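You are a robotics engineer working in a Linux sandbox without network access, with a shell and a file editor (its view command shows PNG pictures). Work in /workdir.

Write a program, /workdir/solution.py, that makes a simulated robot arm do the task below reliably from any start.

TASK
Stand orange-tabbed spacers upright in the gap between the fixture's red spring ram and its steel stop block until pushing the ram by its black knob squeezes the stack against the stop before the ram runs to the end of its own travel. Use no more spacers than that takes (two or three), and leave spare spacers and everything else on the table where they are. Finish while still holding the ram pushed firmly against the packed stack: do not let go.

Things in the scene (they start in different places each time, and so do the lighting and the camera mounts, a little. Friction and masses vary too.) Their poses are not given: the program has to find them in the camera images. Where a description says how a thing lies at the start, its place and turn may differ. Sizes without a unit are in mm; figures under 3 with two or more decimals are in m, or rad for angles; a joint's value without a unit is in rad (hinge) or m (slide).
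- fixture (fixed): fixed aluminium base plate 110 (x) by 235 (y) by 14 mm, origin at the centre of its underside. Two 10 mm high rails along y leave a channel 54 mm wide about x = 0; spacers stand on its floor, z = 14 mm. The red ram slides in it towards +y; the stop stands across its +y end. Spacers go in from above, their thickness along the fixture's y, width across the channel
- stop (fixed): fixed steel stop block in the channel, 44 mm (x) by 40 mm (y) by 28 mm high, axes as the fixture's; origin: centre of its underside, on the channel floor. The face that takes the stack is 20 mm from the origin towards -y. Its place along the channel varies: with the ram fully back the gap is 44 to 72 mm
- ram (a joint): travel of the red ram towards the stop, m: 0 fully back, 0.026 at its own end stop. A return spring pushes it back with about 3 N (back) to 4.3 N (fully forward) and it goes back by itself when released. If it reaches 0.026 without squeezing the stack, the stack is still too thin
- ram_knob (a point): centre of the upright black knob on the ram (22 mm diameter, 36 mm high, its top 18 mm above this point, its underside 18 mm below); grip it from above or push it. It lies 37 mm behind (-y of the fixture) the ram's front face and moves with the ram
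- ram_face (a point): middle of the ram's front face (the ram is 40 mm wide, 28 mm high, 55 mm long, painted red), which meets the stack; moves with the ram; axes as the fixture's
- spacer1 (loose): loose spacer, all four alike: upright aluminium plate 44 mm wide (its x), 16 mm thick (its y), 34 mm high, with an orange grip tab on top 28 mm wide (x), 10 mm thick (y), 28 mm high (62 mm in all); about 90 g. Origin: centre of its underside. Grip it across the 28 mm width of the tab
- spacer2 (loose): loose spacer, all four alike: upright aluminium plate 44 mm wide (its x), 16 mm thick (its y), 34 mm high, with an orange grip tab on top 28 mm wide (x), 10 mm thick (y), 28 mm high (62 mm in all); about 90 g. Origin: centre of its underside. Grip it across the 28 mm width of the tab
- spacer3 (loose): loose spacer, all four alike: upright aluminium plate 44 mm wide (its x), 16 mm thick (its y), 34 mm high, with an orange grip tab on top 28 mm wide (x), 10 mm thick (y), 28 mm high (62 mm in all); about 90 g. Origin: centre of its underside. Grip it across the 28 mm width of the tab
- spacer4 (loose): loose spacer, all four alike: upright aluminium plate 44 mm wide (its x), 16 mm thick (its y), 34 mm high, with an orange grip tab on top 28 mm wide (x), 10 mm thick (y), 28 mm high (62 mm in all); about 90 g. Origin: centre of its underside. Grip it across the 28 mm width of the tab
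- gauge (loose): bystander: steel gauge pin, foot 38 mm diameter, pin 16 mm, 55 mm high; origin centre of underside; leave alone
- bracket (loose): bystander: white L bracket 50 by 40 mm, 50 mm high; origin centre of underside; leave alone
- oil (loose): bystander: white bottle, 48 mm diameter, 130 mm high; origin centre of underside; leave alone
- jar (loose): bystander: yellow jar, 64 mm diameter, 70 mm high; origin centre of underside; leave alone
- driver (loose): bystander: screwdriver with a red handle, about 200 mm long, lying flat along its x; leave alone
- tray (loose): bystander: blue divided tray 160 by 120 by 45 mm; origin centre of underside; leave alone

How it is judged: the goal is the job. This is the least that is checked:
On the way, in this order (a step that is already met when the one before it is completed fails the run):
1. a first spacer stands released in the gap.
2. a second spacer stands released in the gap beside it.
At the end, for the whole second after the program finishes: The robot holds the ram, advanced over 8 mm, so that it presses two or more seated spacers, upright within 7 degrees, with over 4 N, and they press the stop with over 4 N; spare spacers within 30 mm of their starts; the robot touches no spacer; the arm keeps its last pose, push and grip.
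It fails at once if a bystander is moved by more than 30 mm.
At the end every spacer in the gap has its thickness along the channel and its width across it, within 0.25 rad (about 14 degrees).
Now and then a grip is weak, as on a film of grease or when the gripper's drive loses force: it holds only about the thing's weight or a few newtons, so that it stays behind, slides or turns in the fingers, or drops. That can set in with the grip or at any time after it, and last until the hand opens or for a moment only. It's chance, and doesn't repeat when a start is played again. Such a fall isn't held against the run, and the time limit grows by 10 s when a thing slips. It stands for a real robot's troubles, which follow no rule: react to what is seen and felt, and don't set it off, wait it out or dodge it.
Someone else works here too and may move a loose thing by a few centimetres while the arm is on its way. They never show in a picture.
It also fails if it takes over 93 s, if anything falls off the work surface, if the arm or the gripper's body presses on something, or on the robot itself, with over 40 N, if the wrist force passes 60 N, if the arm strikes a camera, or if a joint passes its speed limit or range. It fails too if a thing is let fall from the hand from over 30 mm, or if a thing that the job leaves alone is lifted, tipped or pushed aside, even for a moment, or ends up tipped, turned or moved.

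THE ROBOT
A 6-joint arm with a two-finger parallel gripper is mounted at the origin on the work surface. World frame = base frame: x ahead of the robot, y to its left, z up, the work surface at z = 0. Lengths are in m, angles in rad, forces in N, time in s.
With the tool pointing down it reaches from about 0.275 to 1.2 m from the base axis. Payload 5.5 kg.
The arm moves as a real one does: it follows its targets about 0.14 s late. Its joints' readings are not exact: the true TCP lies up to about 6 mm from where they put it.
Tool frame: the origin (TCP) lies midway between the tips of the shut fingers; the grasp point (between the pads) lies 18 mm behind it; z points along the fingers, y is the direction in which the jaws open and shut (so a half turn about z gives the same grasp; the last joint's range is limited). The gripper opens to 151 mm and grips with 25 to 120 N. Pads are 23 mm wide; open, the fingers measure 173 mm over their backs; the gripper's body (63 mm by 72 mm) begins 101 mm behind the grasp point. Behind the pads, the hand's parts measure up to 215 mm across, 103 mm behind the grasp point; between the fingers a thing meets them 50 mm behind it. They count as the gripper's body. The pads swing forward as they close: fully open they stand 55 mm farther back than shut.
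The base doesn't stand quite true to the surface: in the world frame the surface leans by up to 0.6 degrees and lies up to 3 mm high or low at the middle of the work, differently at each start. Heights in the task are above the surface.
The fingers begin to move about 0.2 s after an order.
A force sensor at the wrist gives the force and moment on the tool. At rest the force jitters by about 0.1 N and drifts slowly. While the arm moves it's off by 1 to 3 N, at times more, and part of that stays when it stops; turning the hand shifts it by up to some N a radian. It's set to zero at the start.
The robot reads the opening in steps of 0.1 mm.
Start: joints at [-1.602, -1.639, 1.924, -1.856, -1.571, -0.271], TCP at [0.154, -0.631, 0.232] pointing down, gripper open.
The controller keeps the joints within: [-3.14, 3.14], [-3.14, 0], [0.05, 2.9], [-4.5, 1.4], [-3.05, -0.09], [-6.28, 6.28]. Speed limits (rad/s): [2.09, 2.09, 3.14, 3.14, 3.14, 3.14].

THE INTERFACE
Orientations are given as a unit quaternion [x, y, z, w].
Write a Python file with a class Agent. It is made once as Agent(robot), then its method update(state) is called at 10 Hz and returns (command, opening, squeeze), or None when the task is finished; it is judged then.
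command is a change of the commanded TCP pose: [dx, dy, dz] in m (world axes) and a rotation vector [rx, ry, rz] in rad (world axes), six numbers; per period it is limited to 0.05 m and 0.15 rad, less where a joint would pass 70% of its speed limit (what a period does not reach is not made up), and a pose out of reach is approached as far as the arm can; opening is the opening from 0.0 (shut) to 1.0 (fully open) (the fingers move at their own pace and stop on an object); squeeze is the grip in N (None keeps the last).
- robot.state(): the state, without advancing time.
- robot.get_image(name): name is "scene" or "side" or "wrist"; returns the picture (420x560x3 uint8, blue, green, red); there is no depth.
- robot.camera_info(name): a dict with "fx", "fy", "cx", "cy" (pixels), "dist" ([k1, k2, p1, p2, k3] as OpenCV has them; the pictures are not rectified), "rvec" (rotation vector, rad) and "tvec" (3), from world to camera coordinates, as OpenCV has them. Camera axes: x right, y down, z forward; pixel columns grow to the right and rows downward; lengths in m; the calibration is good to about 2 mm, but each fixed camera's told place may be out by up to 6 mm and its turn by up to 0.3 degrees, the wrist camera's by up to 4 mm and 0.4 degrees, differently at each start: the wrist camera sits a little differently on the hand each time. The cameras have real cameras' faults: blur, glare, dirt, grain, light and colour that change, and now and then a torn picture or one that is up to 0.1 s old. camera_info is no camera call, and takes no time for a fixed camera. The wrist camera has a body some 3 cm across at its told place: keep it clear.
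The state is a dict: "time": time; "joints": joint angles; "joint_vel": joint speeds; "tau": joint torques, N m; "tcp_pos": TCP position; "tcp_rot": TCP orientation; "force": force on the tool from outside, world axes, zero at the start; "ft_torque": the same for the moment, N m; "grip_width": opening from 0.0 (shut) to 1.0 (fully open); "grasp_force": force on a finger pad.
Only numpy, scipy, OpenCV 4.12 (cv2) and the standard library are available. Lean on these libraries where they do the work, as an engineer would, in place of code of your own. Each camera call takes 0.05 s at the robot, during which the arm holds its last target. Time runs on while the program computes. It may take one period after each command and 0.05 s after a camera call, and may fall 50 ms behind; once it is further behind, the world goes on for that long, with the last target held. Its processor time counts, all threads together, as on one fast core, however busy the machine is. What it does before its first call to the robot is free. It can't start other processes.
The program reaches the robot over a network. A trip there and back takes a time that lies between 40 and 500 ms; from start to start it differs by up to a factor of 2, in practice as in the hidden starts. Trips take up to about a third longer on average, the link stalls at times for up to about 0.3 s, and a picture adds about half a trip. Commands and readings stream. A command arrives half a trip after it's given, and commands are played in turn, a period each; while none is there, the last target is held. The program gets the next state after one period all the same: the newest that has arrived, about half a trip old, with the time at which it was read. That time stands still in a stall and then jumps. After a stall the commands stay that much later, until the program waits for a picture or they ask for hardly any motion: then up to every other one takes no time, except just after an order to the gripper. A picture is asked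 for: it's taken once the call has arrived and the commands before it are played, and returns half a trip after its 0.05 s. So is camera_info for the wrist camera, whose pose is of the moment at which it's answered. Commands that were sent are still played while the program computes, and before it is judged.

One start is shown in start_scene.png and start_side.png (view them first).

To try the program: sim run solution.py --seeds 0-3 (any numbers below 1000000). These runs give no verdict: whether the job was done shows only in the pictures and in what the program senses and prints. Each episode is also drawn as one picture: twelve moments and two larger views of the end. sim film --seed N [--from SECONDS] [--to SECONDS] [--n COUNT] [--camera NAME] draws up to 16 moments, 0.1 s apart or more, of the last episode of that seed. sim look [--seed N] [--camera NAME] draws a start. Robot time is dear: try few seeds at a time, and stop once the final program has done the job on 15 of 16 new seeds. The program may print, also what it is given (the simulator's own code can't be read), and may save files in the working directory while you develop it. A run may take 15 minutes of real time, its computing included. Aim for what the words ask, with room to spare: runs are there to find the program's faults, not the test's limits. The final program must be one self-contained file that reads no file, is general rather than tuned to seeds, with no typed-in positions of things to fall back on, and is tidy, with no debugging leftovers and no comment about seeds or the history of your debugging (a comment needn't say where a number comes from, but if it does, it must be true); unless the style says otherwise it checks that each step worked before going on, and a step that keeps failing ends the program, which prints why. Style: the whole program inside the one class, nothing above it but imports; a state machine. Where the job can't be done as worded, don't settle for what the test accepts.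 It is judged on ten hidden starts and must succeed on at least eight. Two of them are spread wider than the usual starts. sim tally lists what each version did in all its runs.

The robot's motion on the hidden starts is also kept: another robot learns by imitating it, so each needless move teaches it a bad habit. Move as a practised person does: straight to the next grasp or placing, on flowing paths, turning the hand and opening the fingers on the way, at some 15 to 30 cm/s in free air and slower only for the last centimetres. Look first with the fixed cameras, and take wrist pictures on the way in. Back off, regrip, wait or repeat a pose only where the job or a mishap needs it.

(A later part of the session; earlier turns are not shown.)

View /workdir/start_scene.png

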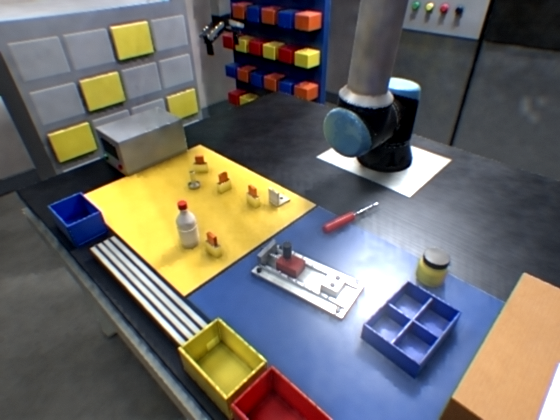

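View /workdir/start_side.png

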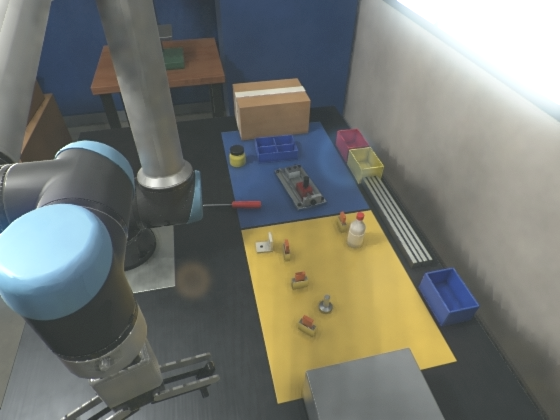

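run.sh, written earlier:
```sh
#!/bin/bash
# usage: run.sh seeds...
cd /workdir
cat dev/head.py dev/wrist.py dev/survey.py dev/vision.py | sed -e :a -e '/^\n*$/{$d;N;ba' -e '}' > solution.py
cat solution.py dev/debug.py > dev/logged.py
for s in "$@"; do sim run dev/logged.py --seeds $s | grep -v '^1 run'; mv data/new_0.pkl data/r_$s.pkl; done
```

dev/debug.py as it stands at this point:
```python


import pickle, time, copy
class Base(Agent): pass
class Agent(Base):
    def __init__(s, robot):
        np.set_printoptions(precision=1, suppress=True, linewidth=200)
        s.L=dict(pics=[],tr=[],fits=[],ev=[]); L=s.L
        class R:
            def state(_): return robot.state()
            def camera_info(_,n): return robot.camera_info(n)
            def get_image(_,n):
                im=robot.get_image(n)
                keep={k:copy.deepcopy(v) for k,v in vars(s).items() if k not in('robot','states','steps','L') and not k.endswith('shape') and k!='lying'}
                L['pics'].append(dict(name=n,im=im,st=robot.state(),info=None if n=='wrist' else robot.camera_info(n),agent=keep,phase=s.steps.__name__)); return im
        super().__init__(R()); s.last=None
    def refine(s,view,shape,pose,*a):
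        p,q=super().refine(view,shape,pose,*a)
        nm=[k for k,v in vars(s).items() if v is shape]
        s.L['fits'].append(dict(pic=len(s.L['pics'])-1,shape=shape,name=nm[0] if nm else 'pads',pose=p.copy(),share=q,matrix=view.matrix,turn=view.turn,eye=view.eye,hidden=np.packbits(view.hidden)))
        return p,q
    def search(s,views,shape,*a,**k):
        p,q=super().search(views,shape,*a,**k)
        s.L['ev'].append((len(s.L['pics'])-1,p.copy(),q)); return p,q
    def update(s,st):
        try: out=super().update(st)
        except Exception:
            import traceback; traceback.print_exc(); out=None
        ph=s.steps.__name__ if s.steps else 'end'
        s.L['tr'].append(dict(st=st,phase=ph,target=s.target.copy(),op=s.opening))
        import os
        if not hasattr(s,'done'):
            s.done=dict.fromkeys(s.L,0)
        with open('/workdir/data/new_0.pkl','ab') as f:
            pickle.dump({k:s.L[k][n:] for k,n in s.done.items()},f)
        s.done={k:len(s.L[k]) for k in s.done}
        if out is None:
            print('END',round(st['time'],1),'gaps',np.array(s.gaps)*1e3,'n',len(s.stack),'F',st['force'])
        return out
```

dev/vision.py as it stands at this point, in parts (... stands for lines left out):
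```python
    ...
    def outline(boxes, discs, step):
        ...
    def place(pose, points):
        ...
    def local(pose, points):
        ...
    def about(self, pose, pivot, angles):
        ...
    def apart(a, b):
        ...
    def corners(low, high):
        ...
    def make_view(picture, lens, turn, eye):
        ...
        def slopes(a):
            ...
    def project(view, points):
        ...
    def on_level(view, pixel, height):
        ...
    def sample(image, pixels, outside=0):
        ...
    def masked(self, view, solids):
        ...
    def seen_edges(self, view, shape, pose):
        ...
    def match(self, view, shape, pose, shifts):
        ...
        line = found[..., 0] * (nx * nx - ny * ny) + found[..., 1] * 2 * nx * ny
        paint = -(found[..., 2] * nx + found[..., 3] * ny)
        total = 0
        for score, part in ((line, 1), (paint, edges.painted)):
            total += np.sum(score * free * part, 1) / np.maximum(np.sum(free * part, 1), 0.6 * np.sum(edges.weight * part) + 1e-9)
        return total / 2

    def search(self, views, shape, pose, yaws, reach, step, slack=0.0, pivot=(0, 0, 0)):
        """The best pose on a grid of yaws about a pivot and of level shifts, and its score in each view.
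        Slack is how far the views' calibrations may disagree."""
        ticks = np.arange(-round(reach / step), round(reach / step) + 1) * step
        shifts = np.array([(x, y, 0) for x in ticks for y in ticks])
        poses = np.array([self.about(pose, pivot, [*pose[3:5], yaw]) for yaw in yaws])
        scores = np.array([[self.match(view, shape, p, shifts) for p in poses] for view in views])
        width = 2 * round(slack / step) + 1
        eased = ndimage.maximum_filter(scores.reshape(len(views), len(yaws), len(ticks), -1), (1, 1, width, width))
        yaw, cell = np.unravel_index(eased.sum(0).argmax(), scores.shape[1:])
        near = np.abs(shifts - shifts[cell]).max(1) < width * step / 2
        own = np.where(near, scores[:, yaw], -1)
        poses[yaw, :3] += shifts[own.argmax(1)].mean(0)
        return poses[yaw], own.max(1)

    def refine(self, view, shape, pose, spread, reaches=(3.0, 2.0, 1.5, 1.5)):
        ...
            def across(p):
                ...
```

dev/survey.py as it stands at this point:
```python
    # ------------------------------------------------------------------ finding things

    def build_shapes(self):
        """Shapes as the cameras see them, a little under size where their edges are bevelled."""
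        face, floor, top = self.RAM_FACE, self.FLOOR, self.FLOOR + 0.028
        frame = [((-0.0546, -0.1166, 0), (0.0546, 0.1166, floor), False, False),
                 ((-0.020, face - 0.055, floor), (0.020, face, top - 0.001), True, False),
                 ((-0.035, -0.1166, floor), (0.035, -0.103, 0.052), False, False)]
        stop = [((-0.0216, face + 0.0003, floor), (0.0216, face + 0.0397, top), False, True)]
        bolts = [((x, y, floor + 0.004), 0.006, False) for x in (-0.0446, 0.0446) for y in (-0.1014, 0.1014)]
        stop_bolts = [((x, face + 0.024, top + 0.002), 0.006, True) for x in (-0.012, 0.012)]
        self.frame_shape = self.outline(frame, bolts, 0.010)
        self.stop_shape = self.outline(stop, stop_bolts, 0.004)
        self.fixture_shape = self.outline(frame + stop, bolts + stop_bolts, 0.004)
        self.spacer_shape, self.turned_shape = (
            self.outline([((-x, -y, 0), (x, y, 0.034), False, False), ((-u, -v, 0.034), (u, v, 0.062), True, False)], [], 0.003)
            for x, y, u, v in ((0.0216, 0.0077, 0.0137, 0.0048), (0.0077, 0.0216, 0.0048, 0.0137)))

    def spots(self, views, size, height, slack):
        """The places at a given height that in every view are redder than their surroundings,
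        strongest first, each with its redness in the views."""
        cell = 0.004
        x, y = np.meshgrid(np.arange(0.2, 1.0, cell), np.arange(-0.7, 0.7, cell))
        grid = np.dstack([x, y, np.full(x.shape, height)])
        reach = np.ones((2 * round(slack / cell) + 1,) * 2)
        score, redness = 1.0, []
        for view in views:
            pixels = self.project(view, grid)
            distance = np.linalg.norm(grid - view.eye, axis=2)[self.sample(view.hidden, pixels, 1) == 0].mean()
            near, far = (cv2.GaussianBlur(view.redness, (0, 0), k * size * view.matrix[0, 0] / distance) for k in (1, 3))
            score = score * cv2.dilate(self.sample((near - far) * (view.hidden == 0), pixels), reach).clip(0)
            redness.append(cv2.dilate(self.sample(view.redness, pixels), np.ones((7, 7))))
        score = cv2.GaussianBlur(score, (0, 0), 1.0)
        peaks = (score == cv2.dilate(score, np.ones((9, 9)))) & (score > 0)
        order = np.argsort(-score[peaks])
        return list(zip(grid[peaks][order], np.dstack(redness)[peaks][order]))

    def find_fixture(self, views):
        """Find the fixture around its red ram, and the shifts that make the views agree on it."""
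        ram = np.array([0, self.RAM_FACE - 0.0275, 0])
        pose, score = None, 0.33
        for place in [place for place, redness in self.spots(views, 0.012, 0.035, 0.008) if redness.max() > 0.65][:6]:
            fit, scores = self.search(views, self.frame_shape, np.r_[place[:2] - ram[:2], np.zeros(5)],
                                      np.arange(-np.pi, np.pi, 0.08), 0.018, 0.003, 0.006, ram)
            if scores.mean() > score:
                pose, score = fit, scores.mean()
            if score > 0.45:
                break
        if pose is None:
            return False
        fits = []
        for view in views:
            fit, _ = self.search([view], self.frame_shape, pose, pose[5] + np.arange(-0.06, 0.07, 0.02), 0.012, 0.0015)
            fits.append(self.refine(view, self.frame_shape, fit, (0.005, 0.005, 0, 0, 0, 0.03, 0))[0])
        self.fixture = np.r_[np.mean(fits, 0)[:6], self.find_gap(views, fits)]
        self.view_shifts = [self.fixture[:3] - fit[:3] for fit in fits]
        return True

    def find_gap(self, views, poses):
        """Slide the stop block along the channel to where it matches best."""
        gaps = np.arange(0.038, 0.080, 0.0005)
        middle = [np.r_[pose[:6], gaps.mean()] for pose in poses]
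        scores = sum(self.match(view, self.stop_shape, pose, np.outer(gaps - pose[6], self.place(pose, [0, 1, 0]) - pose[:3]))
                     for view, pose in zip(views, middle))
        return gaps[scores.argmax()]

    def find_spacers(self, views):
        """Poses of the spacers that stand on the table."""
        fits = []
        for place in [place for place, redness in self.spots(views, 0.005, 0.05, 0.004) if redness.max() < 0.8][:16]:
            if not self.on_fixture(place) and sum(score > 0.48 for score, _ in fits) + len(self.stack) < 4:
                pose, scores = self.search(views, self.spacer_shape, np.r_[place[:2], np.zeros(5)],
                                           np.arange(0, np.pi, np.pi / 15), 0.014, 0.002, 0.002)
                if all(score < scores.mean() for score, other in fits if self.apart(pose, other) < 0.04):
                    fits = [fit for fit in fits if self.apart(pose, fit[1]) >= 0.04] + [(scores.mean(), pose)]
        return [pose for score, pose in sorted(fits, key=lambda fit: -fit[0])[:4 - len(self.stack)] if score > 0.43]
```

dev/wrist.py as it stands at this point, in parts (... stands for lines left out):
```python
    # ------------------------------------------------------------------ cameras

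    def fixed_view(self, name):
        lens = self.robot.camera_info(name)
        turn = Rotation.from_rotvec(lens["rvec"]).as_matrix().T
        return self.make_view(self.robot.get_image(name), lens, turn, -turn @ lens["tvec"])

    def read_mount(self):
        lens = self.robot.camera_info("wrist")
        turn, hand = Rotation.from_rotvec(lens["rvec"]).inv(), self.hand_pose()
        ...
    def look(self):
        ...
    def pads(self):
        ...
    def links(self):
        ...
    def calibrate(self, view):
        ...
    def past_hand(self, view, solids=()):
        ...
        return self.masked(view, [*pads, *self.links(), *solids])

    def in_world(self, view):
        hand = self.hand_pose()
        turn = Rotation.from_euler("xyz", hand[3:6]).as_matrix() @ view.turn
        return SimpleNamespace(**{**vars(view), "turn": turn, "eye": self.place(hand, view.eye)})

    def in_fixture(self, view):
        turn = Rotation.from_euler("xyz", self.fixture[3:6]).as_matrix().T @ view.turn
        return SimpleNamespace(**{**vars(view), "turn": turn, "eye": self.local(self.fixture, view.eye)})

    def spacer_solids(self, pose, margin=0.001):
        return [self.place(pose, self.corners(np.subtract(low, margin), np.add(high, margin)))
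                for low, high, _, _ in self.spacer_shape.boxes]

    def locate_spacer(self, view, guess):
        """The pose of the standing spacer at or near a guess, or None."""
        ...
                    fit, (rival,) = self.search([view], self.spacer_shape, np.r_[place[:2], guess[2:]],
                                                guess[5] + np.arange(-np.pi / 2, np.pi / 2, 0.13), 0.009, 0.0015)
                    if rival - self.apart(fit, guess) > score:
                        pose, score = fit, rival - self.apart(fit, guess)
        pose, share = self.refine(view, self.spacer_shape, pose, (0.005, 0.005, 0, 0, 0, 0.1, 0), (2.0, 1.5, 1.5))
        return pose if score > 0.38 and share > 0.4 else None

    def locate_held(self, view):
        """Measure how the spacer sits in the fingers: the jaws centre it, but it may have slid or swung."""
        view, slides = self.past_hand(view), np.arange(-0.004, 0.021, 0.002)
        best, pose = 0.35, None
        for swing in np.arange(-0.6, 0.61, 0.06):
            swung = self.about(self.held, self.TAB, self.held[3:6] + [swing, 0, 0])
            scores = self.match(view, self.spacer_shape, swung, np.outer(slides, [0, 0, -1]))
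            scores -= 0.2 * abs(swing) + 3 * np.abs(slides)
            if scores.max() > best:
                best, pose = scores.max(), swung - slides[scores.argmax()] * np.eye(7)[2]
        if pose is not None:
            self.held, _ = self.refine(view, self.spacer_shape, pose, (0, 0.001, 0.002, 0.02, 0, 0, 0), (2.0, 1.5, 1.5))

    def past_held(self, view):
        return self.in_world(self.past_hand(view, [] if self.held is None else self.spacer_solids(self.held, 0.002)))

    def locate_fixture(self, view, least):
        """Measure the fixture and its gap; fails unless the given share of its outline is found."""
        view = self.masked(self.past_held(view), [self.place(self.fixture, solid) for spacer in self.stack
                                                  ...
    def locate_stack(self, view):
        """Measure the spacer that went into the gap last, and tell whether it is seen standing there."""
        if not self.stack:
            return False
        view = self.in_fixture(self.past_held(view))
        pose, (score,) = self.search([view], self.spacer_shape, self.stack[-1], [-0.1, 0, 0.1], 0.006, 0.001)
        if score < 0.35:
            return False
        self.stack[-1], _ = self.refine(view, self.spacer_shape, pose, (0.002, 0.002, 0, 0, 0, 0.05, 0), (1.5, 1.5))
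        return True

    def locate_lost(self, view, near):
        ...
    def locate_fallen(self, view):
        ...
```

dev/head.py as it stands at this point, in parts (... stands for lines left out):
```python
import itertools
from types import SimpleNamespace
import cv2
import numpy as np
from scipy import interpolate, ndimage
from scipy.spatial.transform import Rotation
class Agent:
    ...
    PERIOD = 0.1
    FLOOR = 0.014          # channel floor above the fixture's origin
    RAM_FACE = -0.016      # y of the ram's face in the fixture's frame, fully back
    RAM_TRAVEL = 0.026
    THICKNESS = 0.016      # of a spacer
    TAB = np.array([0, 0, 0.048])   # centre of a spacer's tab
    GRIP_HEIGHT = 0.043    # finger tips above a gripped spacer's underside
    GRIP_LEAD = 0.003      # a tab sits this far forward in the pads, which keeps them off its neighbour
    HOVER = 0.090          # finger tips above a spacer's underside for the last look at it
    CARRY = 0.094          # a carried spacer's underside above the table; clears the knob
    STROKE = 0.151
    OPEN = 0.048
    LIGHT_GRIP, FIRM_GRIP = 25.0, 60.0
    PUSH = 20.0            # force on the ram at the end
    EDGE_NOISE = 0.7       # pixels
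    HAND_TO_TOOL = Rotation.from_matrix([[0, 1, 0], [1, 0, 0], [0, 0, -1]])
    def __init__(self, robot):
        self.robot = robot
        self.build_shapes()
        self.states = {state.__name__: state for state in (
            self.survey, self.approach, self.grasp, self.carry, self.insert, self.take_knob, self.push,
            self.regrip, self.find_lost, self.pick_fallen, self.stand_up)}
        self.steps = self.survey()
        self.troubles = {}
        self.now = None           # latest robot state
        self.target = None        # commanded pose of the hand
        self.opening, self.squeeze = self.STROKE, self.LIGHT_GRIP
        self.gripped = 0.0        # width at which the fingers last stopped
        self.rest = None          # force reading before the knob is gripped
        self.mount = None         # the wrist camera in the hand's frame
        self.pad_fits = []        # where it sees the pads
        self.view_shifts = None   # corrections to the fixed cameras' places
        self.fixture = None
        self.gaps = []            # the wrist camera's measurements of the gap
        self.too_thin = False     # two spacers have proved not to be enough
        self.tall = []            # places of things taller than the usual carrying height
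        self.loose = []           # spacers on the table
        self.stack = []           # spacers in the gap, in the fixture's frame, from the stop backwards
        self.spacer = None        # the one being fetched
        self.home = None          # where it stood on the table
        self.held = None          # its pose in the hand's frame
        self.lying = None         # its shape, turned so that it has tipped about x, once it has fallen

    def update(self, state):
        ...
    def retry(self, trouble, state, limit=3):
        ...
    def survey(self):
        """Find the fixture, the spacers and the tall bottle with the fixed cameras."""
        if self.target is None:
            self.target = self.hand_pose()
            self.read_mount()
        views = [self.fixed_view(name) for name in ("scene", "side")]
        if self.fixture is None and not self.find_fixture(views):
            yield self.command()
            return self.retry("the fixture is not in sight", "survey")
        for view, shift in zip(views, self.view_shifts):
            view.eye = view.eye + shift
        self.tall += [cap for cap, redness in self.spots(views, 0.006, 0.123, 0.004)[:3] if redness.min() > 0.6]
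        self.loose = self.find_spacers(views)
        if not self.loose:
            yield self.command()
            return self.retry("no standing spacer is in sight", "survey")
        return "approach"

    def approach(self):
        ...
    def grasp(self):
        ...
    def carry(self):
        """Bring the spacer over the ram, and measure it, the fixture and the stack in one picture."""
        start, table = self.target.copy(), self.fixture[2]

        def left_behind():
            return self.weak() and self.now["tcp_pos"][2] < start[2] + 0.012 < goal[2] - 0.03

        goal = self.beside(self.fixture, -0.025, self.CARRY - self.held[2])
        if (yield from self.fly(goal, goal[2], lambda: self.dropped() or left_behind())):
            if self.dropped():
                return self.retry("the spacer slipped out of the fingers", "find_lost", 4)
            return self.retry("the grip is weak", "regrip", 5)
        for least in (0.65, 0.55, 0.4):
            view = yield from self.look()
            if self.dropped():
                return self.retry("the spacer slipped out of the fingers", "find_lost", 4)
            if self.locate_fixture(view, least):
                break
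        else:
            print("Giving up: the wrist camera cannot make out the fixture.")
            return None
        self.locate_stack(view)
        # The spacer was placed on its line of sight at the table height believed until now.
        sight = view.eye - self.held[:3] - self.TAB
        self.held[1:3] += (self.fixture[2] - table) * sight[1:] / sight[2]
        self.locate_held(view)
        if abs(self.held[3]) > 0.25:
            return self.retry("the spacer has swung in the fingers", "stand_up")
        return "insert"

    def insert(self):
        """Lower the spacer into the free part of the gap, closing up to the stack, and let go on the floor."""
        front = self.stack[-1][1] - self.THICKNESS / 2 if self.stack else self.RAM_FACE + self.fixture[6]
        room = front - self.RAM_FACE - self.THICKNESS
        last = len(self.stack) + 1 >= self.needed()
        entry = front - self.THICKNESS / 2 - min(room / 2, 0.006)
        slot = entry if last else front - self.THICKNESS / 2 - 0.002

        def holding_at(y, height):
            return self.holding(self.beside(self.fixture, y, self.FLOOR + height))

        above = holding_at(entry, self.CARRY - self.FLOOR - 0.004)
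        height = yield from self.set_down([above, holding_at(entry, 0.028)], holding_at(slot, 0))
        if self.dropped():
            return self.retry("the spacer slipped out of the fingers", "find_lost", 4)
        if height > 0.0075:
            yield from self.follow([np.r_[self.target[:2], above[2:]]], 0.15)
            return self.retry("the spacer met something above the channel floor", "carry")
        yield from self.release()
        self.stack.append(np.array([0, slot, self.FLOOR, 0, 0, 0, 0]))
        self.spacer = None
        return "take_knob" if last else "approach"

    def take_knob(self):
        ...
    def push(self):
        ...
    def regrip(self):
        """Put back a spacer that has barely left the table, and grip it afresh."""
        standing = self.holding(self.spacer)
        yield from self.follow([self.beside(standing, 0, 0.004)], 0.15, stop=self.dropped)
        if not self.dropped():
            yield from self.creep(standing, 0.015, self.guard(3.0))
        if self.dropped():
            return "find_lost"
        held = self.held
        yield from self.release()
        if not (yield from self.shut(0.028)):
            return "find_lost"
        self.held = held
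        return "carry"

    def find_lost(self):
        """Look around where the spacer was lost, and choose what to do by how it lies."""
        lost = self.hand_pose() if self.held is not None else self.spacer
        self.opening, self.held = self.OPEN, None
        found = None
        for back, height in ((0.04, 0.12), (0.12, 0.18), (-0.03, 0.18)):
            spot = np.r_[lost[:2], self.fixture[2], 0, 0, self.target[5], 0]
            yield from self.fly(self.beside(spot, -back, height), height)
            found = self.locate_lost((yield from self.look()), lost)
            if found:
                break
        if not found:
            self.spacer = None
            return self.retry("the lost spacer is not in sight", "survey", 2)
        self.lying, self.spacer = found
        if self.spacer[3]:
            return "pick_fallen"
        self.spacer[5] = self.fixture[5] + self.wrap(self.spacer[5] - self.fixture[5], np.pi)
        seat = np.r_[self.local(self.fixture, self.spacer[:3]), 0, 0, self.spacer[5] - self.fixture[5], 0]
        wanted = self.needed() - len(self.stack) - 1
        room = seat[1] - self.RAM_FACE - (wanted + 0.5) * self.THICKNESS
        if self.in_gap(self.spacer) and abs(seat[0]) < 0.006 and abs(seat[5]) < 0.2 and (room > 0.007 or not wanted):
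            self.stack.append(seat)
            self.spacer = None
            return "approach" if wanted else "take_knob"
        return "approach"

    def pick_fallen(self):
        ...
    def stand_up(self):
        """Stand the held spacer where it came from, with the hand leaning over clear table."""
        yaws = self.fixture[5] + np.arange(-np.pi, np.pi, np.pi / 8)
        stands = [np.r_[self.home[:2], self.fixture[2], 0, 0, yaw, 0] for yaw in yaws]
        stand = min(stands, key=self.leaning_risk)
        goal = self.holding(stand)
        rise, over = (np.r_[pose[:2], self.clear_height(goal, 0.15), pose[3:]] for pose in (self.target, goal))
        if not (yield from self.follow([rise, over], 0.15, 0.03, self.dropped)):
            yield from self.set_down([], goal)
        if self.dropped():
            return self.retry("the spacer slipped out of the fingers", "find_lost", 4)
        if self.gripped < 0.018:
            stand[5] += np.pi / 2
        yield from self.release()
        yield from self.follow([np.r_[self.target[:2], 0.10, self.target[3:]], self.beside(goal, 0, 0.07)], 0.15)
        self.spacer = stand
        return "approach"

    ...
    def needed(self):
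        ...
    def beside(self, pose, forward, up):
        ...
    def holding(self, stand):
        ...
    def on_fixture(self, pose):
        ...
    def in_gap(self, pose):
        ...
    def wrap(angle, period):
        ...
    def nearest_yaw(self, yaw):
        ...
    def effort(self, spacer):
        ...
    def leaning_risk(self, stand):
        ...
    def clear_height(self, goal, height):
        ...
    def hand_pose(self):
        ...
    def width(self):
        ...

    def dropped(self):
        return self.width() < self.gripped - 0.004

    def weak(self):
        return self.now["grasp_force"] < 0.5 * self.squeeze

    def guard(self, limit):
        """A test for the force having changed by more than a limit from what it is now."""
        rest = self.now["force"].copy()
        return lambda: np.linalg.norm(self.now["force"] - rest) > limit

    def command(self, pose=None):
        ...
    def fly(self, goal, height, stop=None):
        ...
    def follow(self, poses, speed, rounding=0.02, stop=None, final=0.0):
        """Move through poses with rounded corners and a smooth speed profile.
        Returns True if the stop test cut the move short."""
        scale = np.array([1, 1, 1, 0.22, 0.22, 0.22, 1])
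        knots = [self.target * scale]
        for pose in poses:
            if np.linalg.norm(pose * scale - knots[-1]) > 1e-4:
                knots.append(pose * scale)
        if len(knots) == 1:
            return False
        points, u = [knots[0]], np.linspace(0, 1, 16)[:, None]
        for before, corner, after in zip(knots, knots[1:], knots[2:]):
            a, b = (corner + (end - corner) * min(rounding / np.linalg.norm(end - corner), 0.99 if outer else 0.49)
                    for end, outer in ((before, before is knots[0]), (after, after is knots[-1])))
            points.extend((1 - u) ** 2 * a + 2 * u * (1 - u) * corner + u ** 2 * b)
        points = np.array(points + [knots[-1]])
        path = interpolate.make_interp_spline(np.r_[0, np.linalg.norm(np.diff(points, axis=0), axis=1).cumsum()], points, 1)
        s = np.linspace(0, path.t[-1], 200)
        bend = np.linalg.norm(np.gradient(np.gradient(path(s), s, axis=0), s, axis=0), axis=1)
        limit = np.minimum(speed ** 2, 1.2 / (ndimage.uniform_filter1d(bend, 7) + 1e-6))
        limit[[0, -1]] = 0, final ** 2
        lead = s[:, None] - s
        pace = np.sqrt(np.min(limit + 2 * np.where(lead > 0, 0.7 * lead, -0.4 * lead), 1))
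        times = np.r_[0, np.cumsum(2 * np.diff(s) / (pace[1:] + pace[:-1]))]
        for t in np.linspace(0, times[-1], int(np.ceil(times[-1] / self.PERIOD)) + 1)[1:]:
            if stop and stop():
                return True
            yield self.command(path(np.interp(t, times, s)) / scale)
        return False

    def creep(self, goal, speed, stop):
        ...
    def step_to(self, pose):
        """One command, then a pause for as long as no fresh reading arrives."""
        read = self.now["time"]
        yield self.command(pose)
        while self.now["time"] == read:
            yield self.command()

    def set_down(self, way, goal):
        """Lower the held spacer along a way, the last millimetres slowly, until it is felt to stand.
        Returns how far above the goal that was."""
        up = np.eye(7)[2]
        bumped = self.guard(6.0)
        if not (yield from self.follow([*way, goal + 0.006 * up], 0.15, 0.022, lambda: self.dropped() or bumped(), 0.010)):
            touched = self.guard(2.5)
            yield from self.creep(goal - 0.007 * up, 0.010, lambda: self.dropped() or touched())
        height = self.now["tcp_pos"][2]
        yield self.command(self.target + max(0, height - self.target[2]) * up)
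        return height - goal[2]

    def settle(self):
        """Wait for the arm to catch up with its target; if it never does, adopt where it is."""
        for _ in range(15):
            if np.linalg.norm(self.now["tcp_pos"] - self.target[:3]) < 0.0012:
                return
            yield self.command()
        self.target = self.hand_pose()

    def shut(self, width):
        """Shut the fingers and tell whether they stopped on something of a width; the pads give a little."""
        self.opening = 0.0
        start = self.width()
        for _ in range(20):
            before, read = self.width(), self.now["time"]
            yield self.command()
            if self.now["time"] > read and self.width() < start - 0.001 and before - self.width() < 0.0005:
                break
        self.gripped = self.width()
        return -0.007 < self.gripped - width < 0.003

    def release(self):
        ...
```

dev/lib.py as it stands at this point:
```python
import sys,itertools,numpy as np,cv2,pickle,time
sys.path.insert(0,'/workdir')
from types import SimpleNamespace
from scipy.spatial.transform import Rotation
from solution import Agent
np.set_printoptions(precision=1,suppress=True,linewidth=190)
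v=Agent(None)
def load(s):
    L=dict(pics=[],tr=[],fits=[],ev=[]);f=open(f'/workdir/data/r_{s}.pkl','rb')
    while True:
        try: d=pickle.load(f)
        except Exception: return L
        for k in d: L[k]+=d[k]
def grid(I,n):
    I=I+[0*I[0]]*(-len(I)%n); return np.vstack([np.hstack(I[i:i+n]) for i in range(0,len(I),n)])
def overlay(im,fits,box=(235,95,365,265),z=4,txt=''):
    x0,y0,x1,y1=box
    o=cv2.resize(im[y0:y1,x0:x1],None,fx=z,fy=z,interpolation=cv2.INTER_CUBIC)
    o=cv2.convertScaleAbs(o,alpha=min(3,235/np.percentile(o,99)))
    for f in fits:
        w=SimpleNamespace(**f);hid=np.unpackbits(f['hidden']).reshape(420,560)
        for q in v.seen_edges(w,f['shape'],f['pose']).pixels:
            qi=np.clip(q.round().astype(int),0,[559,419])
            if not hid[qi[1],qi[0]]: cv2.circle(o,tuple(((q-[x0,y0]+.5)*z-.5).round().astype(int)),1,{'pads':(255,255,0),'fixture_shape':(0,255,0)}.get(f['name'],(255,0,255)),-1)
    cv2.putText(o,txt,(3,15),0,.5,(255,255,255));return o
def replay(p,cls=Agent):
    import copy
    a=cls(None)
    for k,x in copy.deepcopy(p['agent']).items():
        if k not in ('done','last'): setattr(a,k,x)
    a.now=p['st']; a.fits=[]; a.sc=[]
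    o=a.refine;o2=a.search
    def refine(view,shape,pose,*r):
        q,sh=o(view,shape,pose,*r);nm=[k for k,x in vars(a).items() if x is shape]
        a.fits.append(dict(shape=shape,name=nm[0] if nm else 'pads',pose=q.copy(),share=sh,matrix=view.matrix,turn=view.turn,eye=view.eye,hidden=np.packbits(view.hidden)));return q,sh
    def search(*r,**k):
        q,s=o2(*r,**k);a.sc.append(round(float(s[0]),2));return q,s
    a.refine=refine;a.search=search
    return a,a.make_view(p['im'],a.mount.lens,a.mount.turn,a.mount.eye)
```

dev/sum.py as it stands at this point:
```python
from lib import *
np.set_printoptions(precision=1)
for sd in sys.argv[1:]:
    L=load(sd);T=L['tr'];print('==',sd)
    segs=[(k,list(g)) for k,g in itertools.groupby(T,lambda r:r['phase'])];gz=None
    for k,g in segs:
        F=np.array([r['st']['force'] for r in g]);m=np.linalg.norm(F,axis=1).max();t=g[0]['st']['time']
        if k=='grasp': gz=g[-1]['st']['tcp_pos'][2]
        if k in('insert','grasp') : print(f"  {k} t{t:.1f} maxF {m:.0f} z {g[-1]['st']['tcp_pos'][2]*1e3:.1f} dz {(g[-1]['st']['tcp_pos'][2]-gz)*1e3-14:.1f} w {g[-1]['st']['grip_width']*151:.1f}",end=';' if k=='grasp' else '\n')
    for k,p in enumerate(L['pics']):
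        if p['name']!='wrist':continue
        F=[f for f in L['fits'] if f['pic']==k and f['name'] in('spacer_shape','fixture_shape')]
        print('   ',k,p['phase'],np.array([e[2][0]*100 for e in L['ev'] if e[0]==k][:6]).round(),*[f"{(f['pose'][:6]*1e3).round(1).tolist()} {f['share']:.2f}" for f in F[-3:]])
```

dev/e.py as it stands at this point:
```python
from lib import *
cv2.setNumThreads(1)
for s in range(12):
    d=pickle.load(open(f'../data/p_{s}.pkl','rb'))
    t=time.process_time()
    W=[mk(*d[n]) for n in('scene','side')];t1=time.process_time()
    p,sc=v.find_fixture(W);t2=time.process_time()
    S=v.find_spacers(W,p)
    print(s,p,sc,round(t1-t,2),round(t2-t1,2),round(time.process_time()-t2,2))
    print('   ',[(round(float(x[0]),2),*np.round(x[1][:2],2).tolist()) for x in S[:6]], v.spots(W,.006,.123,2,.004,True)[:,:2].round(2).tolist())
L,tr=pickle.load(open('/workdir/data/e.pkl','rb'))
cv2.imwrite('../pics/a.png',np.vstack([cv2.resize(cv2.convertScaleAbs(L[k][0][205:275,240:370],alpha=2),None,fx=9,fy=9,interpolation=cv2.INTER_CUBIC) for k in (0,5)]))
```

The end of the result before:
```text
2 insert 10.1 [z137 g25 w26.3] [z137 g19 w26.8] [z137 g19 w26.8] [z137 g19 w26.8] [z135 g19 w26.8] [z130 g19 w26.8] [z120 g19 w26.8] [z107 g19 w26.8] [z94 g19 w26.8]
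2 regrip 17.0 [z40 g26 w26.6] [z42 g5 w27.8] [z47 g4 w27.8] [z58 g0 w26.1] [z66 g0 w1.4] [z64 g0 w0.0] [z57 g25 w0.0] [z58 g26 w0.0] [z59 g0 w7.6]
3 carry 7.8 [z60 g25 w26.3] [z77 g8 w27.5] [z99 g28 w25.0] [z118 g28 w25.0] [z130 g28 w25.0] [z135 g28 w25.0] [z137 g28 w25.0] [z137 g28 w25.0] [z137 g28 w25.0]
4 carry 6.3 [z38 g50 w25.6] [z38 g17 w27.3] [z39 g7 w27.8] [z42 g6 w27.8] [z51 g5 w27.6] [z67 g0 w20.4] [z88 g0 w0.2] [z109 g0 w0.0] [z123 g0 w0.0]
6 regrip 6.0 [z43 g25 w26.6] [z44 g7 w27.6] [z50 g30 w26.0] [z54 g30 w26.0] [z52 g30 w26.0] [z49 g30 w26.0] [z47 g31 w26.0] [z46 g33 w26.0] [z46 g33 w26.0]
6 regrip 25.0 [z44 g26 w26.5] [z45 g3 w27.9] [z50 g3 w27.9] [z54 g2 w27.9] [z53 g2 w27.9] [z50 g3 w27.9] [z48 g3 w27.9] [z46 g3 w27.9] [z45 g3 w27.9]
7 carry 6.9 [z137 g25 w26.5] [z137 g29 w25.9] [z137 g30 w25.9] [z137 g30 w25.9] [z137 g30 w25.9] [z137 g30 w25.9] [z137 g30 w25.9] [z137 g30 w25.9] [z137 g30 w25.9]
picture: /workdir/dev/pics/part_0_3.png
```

```bash
cd /workdir/dev; cat > ed.py <<'E'
class F:
    def __init__(s,n): s.n=n; s.t=open(n).read()
    def r(s,a,b):
        assert s.t.count(a)>=1,a
        s.t=s.t.replace(a,b); return s
    def between(s,a,b,new):
        i=s.t.index(a); j=s.t.index(b,i) if b else len(s.t); s.t=s.t[:i]+new+s.t[j:]; return s
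    def w(s): open(s.n,'w').write(s.t)
E
python3 - <<'E'
from ed import F
f=F('vision.py')
f.between('    def refine(',None,'''    def edge_misses(self, view, shape, pose, reach):
        """For each visible edge sample, how far along its normal the nearest strong picture edge lies."""
        edges = self.seen_edges(view, shape, pose)
        offsets = np.arange(-reach - 0.5, reach + 0.75, 0.5)
        pixels = edges.pixels[:, None] + offsets[:, None] * edges.normals[:, None]
        slope = sum(self.sample(g, pixels) * edges.normals[:, i, None, None] for i, g in enumerate((view.gx, view.gy)))
        strength = np.sqrt(np.mean(slope ** 2, 2)) / (self.sample(view.floor, pixels) + 1e-3)
        strength[edges.dark[:, None] & (slope.sum(2) < 0)] = 0
        left, middle, right = strength[:, :-2], strength[:, 1:-1], strength[:, 2:]
        peaks = middle * (middle > left) * (middle >= right)
        best = (np.arange(len(peaks)), np.argmax(peaks * np.exp(-(offsets[1:-1] / reach) ** 2), 1))
        miss = offsets[1:-1][best[1]] + 0.25 * ((right - left) / np.maximum(2 * middle - left - right, 1e-6))[best].clip(-1, 1)

        def across(moved):
            points = shape.points[edges.index] + shape.slides[edges.index, None] * [0, moved[6], 0]
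            return np.sum((self.project(view, self.place(moved, points)) - edges.pixels) * edges.normals, 1)

        jacobian = np.stack([across(pose + 1e-5 * axis) * 1e5 for axis in np.eye(7)], 1)
        return miss, jacobian, peaks[best], edges.weight, ~self.sample(view.hidden, pixels, 1).any(1)

    def refine(self, views, shape, pose, spread, reaches=(3.0, 2.0, 1.5, 1.5)):
        """Fit a pose to the nearest picture edges, holding each entry to its prior spread.
        Returns the pose and the share of the visible outline that found an edge."""
        spread, drift = np.array(spread), np.zeros(7)
        for reach in reaches:
            parts = [self.edge_misses(view, shape, pose + drift * spread, reach) for view in views]
            miss, jacobian, strength, length, free = (np.concatenate(part) for part in zip(*parts))
            jacobian, change = jacobian * spread, np.zeros(7)
            weight = length * free * strength ** 2 / (strength ** 2 + 1) / self.EDGE_NOISE ** 2
            for _ in range(5):
                trust = weight / (1 + ((miss - jacobian @ change) / (0.3 * reach)) ** 2)
                change = np.linalg.solve((jacobian.T * trust) @ jacobian + np.eye(7), jacobian.T @ (trust * miss) - drift)
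            drift += change
        found = (np.abs(miss - jacobian @ change) < 0.8) & (strength > 0.6)
        return pose + drift * spread, np.sum(length * free * found) / max(np.sum(length * free), 0.25 * length.sum())

''')
f.r("slack=0.0, pivot=(0, 0, 0)):","slack=0.0, pivot=(0, 0, 0), pull=0.0):")
f.r("may disagree.\"\"\"","may disagree; pull is the score lost per metre of shift.\"\"\"")
f.r("        width = 2 * round(slack","        scores -= pull * np.linalg.norm(shifts, axis=1)\n        width = 2 * round(slack")
f.w()
f=F('survey.py').r("self.refine(view,","self.refine([view],").w()
f=F('wrist.py').r("self.refine(view,","self.refine([view],")
f.between('    def in_fixture','    def spacer_solids','''    def in_frame(self, view, pose):
        """A world view in the frame of a pose."""
        turn = Rotation.from_euler("xyz", pose[3:6]).as_matrix().T @ view.turn
        return SimpleNamespace(**{**vars(view), "turn": turn, "eye": self.local(pose, view.eye)})

''')
f.r("self.in_fixture(self.past_held(view))","self.in_frame(self.past_held(view), self.fixture)")
f.r("[-0.1, 0, 0.1], 0.006, 0.001)\n        if score < 0.35","[self.stack[-1][5]], 0.006, 0.001, pull=20)\n        if score < 0.3")
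f.r('''        return self.make_view(self.robot.get_image(name), lens, turn, -turn @ lens["tvec"])''','''        eye = -turn @ lens["tvec"]
        if self.fixture is not None:
            eye += self.fixture[:3] - self.seen_from[name]
        return self.make_view(self.robot.get_image(name), lens, turn, eye)''')
f.r('''    def fixed_view(self, name):
''','''    def fixed_view(self, name):
        """A fixed camera's view, shifted to agree with what is known of the fixture's place."""
''')
f.between('    def locate_held','    def past_held','''    def locate_held(self, wrist, scene):
        """Measure how the spacer sits in the fingers: the jaws centre it, but it may have slid or swung.
        The wrist camera looks almost along it, so the scene camera has to help. Tells whether it was made out."""
        views = [self.past_hand(wrist), self.past_hand(self.in_frame(scene, self.hand_pose()))]
        shifts = np.array([(0, y, z) for y in np.arange(-8, 9, 1.5) for z in np.arange(-22, 7, 2)]) * 1e-3
        best, pose = 0.25, None
        for swing in np.arange(-0.84, 0.85, 0.07):
            swung = self.about(self.held, self.TAB, self.held[3:6] + [swing, 0, 0])
            scores = np.mean([self.match(view, self.spacer_shape, swung, shifts) for view in views], 0)
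            scores -= 0.1 * abs(swing) + np.abs(shifts) @ [0, 6, 2]
            if scores.max() > best:
                best, pose = scores.max(), swung + np.r_[shifts[scores.argmax()], np.zeros(4)]
        if pose is not None:
            self.held, _ = self.refine(views, self.spacer_shape, pose, (0, 0.002, 0.002, 0.03, 0, 0, 0), (2.0, 1.5, 1.5))
        return pose is not None

''')
f.w()
f=F('survey.py')
f.r('''        self.view_shifts = [self.fixture[:3] - fit[:3] for fit in fits]
''','''        for name, view, fit in zip(self.FIXED, views, fits):
            self.seen_from[name] = fit[:3]
            view.eye = view.eye + self.fixture[:3] - fit[:3]
''').r("and the shifts that make the views agree on it","and shift the views to agree on it")
f.r("np.r_[place[:2], np.zeros(5)],\n                                           np.arange(0, np.pi, np.pi / 15)","np.r_[place[:2], self.fixture[2], np.zeros(4)],\n                                           np.arange(0, np.pi, np.pi / 15)").w()
f=F('head.py')
f.r("        self.view_shifts = None   # corrections to the fixed cameras' places\n","        self.seen_from = {}       # where each fixed camera puts the fixture\n")
f.r('''        for view, shift in zip(views, self.view_shifts):
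            view.eye = view.eye + shift
''','').r('in ("scene", "side")]','in self.FIXED]').r('''    HAND_TO''','''    FIXED = ("scene", "side")
    HAND_TO''')
f.r("CARRY = 0.094 ","CARRY = 0.100 ")
f.r("        self.lying = None ","        self.unsure = False       # the grip has been disturbed, so that pose is less certain\n        self.lying = None ")
f.r("        self.rest = None ","        self.grip_force = 0.0     # and the force with which they did\n        self.rest = None ")
f.r("        self.gripped = self.width()\n","        self.gripped, self.grip_force, self.unsure = self.width(), self.now[\"grasp_force\"], False\n")
f.r('''            if self.now["time"] > read and self.width() < start - 0.001 and before - self.width() < 0.0005:
                break''','''            stopped = self.now["time"] > read and self.width() < start - 0.001 and before - self.width() < 0.0005
            if stopped:
                break''') if 0 else None
f.between('        start, table = self.target.copy()','    def insert','''        start, table = self.target.copy(), self.fixture[2]
        goal = self.beside(self.fixture, -0.025, self.CARRY - self.held[2])

        def left_behind():
            return self.weak() and self.now["tcp_pos"][2] < start[2] + 0.012 < goal[2] - 0.03

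        if (yield from self.fly(goal, goal[2], lambda: self.dropped() or left_behind())):
            if self.dropped():
                return self.retry("the spacer slipped out of the fingers", "find_lost", 4)
            return self.retry("the grip is weak", "regrip", 6)
        for least in (0.65, 0.55, 0.4):
            view = yield from self.look()
            if self.dropped():
                return self.retry("the spacer slipped out of the fingers", "find_lost", 4)
            if self.locate_fixture(view, least):
                break
        else:
            print("Giving up: the wrist camera cannot make out the fixture.")
            return None
        # The spacer was placed on its line of sight at the table height believed until now.
        sight = view.eye - self.held[:3] - self.TAB
        self.held[1:3] += (self.fixture[2] - table) * sight[1:] / sight[2]
        expected = self.held.copy()
        seen = self.locate_held(view, self.fixed_view("scene"))
        self.unsure |= not seen or self.disturbed() or np.any(np.abs(self.held - expected)[2:4] > (0.005, 0.1))
        self.locate_stack(view)
        if abs(self.held[3]) > 0.55 or self.disturbed() and not seen:
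            return self.retry("the spacer has turned in the fingers", "stand_up")
        return "insert"

''')
f.r('''        above = holding_at(entry, self.CARRY - self.FLOOR - 0.004)
        height = yield from self.set_down([above, holding_at(entry, 0.028)], holding_at(slot, 0))
''','''        above = holding_at(entry, self.CARRY - self.FLOOR - 0.008)
        height = yield from self.set_down(above, holding_at(entry, 0.036), holding_at(slot, 0))
''')
f.r('''            yield from self.follow([np.r_[self.target[:2], above[2:]]], 0.15)
''','''            yield from self.follow([np.r_[self.target[:2], above[2:]]], 0.15)
            self.unsure = True
            if self.troubles.get("the spacer met something above the channel floor") == 1:
                return self.retry("the spacer met something above the channel floor", "stand_up")
''')
f.between('    def set_down','    def settle','''    def set_down(self, above, near, goal):
        """Lower the held spacer by way of two poses until it is felt to stand, the last millimetres slowly,
        or all the way from the second pose if the grip has been disturbed. Returns how far above the goal it stopped."""
        up, slow = np.eye(7)[2], 0.010
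        bumped = self.guard(6.0)

        def cut_short():
            return self.dropped() or bumped() or self.disturbed() and not self.unsure

        if not self.unsure and (yield from self.follow([above, near, goal + 0.006 * up], 0.15, 0.02, cut_short, slow)):
            self.unsure = True
        if self.unsure and not cut_short() and self.target[2] > near[2]:
            yield from self.follow([above, near] if self.target[2] > above[2] else [near], 0.12, 0.02, cut_short, slow)
        if not self.dropped() and not bumped():
            touched = self.guard(2.5)
            for pose in (goal + 0.006 * up, goal - 0.006 * up):
                if pose[2] < self.target[2] and (yield from self.creep(pose, slow, lambda: self.dropped() or touched())):
                    break
        height = self.now["tcp_pos"][2]
        yield self.command(self.target + max(0, height - self.target[2]) * up)
        return height - goal[2]

''')
f.r('''    def guard(self''','''    def disturbed(self):
        """Even a brief slip leaves the grip's force changed."""
        return abs(self.now["grasp_force"] - self.grip_force) > 0.12 * self.squeeze

    def guard(self''')
f.between('        standing = self.holding(self.spacer)','    def find_lost','''        grip, held = self.holding(self.spacer), self.held
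        grip[2] -= self.fixture[2] / 2 if 0 else 0
        yield self.command(np.r_[grip[:2], (self.target[2] + self.now["tcp_pos"][2]) / 2, grip[3:]])
        yield from self.settle()
        touched = self.guard(2.5)
        yield from self.creep(grip, 0.010, lambda: self.dropped() or touched())
        if self.dropped():
            return "find_lost"
        yield self.command(np.r_[grip[:2], max(self.target[2], self.now["tcp_pos"][2]), grip[3:]])
        yield from self.release()
        yield from self.follow([grip], 0.05)
        if not (yield from self.shut(0.028)):
            return "find_lost"
        self.held = held
        return "carry"

''').r("        grip[2] -= self.fixture[2] / 2 if 0 else 0\n","")
f.r('''        if not (yield from self.follow([rise, over], 0.15, 0.03, self.dropped)):
            yield from self.set_down([], goal)
''','''        self.unsure = True
        if not (yield from self.follow([rise, over, goal + 0.08 * np.eye(7)[2]], 0.15, 0.03, self.dropped)):
            yield from self.set_down(self.target, goal + 0.02 * np.eye(7)[2], goal)
''')
f.r("            yield self.command(path(np.interp(t, times, s)) / scale)","            yield from self.step_to(path(np.interp(t, times, s)) / scale)")
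f.r("        lead = s[:, None] - s\n","        limit = np.minimum(limit, 0.6 * s + 14 * s ** 2)\n        lead = s[:, None] - s\n")
f.w()
f=F('debug.py').r("def refine(s,view,shape,pose,*a):","def refine(s,views,shape,pose,*a):").r("super().refine(view,","super().refine(views,")
f.r("        s.L['fits'].append(dict(pic=len(s.L['pics'])-1,","        wr=max([-1]+[k for k,x in enumerate(s.L['pics']) if x['name']=='wrist'])\n        for view in views: s.L['fits'].append(dict(pic=wr if view.matrix[0,0]<300 else len(s.L['pics'])-1,").w()
f=F('lib.py').r("def refine(view,shape,pose,*r):","def refine(views,shape,pose,*r):").r("o(view,shape,pose","o(views,shape,pose").r("        a.fits.append(","        for view in views: a.fits.append(").r(";return q,sh\n","\n        return q,sh\n").w()
E
./run.sh; cd ..; cat dev/logged.py - > dev/inj.py <<'E'
class Agent(Agent):
    k=0
    def grasp(s):
        pitch,up=((0.35,0.007),(-0.3,0.010),(0.12,0.004))[s.k%3]; s.k+=1
        goal = s.beside(s.spacer, -s.GRIP_LEAD, s.GRIP_HEIGHT - s.fixture[2] / 2)
        held=np.r_[0, s.local(goal, s.spacer[:3])[1:], np.zeros(4)]
        g=goal.copy();g[2]+=up;g[3]=pitch;o=g.copy();o[2]+=.03
        yield from s.follow([o,g],.12,.01)
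        yield from s.shut(.028)
        s.held=held; s.unsure=True
        print('true held',s.local(g,s.spacer[:3])*1e3,-pitch*1e3)
        return 'carry'
    def insert(s):
        print('seen held',s.held*1e3); return (yield from super().insert())
E
sed -i 's/s.steps.__name__/s.steps.__name__/' dev/inj.py
sim run dev/inj.py --seeds 7; mv data/new_0.pkl data/r_i7.pkl; cd dev
cat > held.py <<'E'
from lib import *
I=[]
for sd in sys.argv[1:]:
    L=load(sd)
    for k,p in enumerate(L['pics']):
        if p['name']=='scene' and p['phase']=='carry':
            F=[f for f in L['fits'] if f['pic']==k and f['name']=='spacer_shape']
            im=cv2.undistort(p['im'],np.array([[p['info']['fx'],0,p['info']['cx']],[0,p['info']['fy'],p['info']['cy']],[0,0,1]]),p['info']['dist'])
            c=cv2.projectPoints(p['st']['tcp_pos']-[0,0,.02],p['info']['rvec'],p['info']['tvec'],np.array([[p['info']['fx'],0,p['info']['cx']],[0,p['info']['fy'],p['info']['cy']],[0,0,1]]),None)[0].ravel().astype(int)
            G=[f for f in L['fits'] if f['pic']==k-1 and f['name']=='spacer_shape'][:1] if F else []
            I.append(np.hstack([overlay(L['pics'][k-1]['im'],G,(265,180,340,255),4,f'{sd} {k}'),overlay(im,F,(c[0]-30,c[1]-30,c[0]+30,c[1]+30),5)]))
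            print(sd,k,(F[0]['pose'][1:4]*1e3 if F else None),F and round(F[0]['share'],2))
cv2.imwrite('../pics/a.png',grid(I,3))
E
python3 held.py i7; python3 sum.py i7
```

View /workdir/pics/a.png

```text
seed 7: ran (67.46 s, 1.33 s of it while the program computed)
  peaks (forces smoothed over 0.04 s; joint_speed as a share of its limit): {'wrist_N': 32.31, 'joint_speed': 0.45}
  printed:
    true held [  0.  -14.3 -48. ] -350.0
    seen held [   0.   -15.5  -48.8 -359.3    0.     0.     0. ]
    true held [ -0.   18.6 -50. ] 300.0
    seen held [  0.   13.1 -52.3 191.    0.    0.    0. ]
    true held [ -0.   -2.7 -47.1] -120.0
    seen held [   0.   -10.9  -47.3 -253.7    0.     0.     0. ]
    37.8 s: the spacer met something above the channel floor; next: carry.
    seen held [   0.   -14.1  -46.2 -353.3    0.     0.     0. ]
    41.8 s: the spacer met something above the channel floor; next: stand_up.
    true held [  0.  -14.5 -48.4] -350.0
    seen held [   0.   -13.7  -47.6 -341.8    0.     0.     0. ]
    Done: 3 spacers squeezed, ram at 20.9 mm, pushed with 21 N.
    END 66.1 gaps [68.6 68.4 68.6 68.6 68.1] n 3 F [ -2.2 -20.9   0.9]
seed 7 drawn, picture: /workdir/pics/film_30_7.png
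1 run
i7 4 [ -15.5  -48.8 -359.3] 0.71
i7 7 [ 13.1 -52.3 191. ] 0.82
i7 10 [ -10.9  -47.3 -253.7] 0.42
i7 12 [ -14.1  -46.2 -353.3] 0.4
i7 15 [ -13.7  -47.6 -341.8] 0.66
== i7
  grasp t4.5 maxF 11 z 50.1 dz -14.0 w 26.0;  insert t9.6 maxF 19 z 69.3 dz 5.2 w 25.4
  grasp t18.2 maxF 5 z 52.9 dz -14.0 w 25.7;  insert t22.8 maxF 14 z 70.7 dz 3.8 w 30.7
  grasp t30.7 maxF 9 z 47.1 dz -14.0 w 26.3;  insert t35.1 maxF 10 z 123.8 dz 62.7 w 26.2
  insert t38.9 maxF 19 z 123.2 dz 62.1 w 26.2
  grasp t51.2 maxF 9 z 49.7 dz -14.0 w 26.1;  insert t55.8 maxF 30 z 65.6 dz 2.0 w 34.9
    2 approach [36. 68.] [553.6, -221.1, 0.0, 0.0, 0.0, -2399.0] 0.82
    3 carry [51.] [605.1, 98.6, -0.5, 3.1, -1.9, -141.2] 0.82 [0.0, -15.5, -48.8, -359.3, 0.0, 0.0] 0.71
    5 approach [36. 63.] [567.9, -288.5, -0.5, 0.0, 0.0, 1051.2] 0.76
    6 carry [] [605.2, 98.6, -0.2, 6.0, -2.9, -144.5] 0.82 [0.0, 13.1, -52.3, 191.0, 0.0, 0.0] 0.82 [-0.4, 43.9, 14.0, 0.0, 0.0, 6.8] 0.72
    8 approach [35. 60.] [401.8, -135.4, -0.2, 0.0, 0.0, 908.3] 0.71
    9 carry [] [605.3, 98.3, -0.9, 6.3, -4.7, -143.7] 0.88 [0.0, -10.9, -47.3, -253.7, 0.0, 0.0] 0.42 [0.1, 25.9, 14.0, 0.0, 0.0, -2.2] 0.75
    11 carry [] [605.2, 98.1, -0.9, 7.4, -5.4, -144.0] 0.86 [0.0, -14.1, -46.2, -353.3, 0.0, 0.0] 0.40 [0.9, 28.2, 14.0, 0.0, 0.0, 3.2] 0.68
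    13 approach [68.] [403.6, -123.5, -0.9, 0.0, 0.0, -132.1] 0.74
    14 carry [] [605.3, 98.4, -0.8, 7.8, -5.6, -144.0] 0.88 [0.0, -13.7, -47.6, -341.8, 0.0, 0.0] 0.66 [1.0, 27.5, 14.0, 0.0, 0.0, 3.1] 0.63
    16 take_knob [61.] [0.2, 4.6, 14.0, 0.0, 0.0, -24.4] 0.78
```

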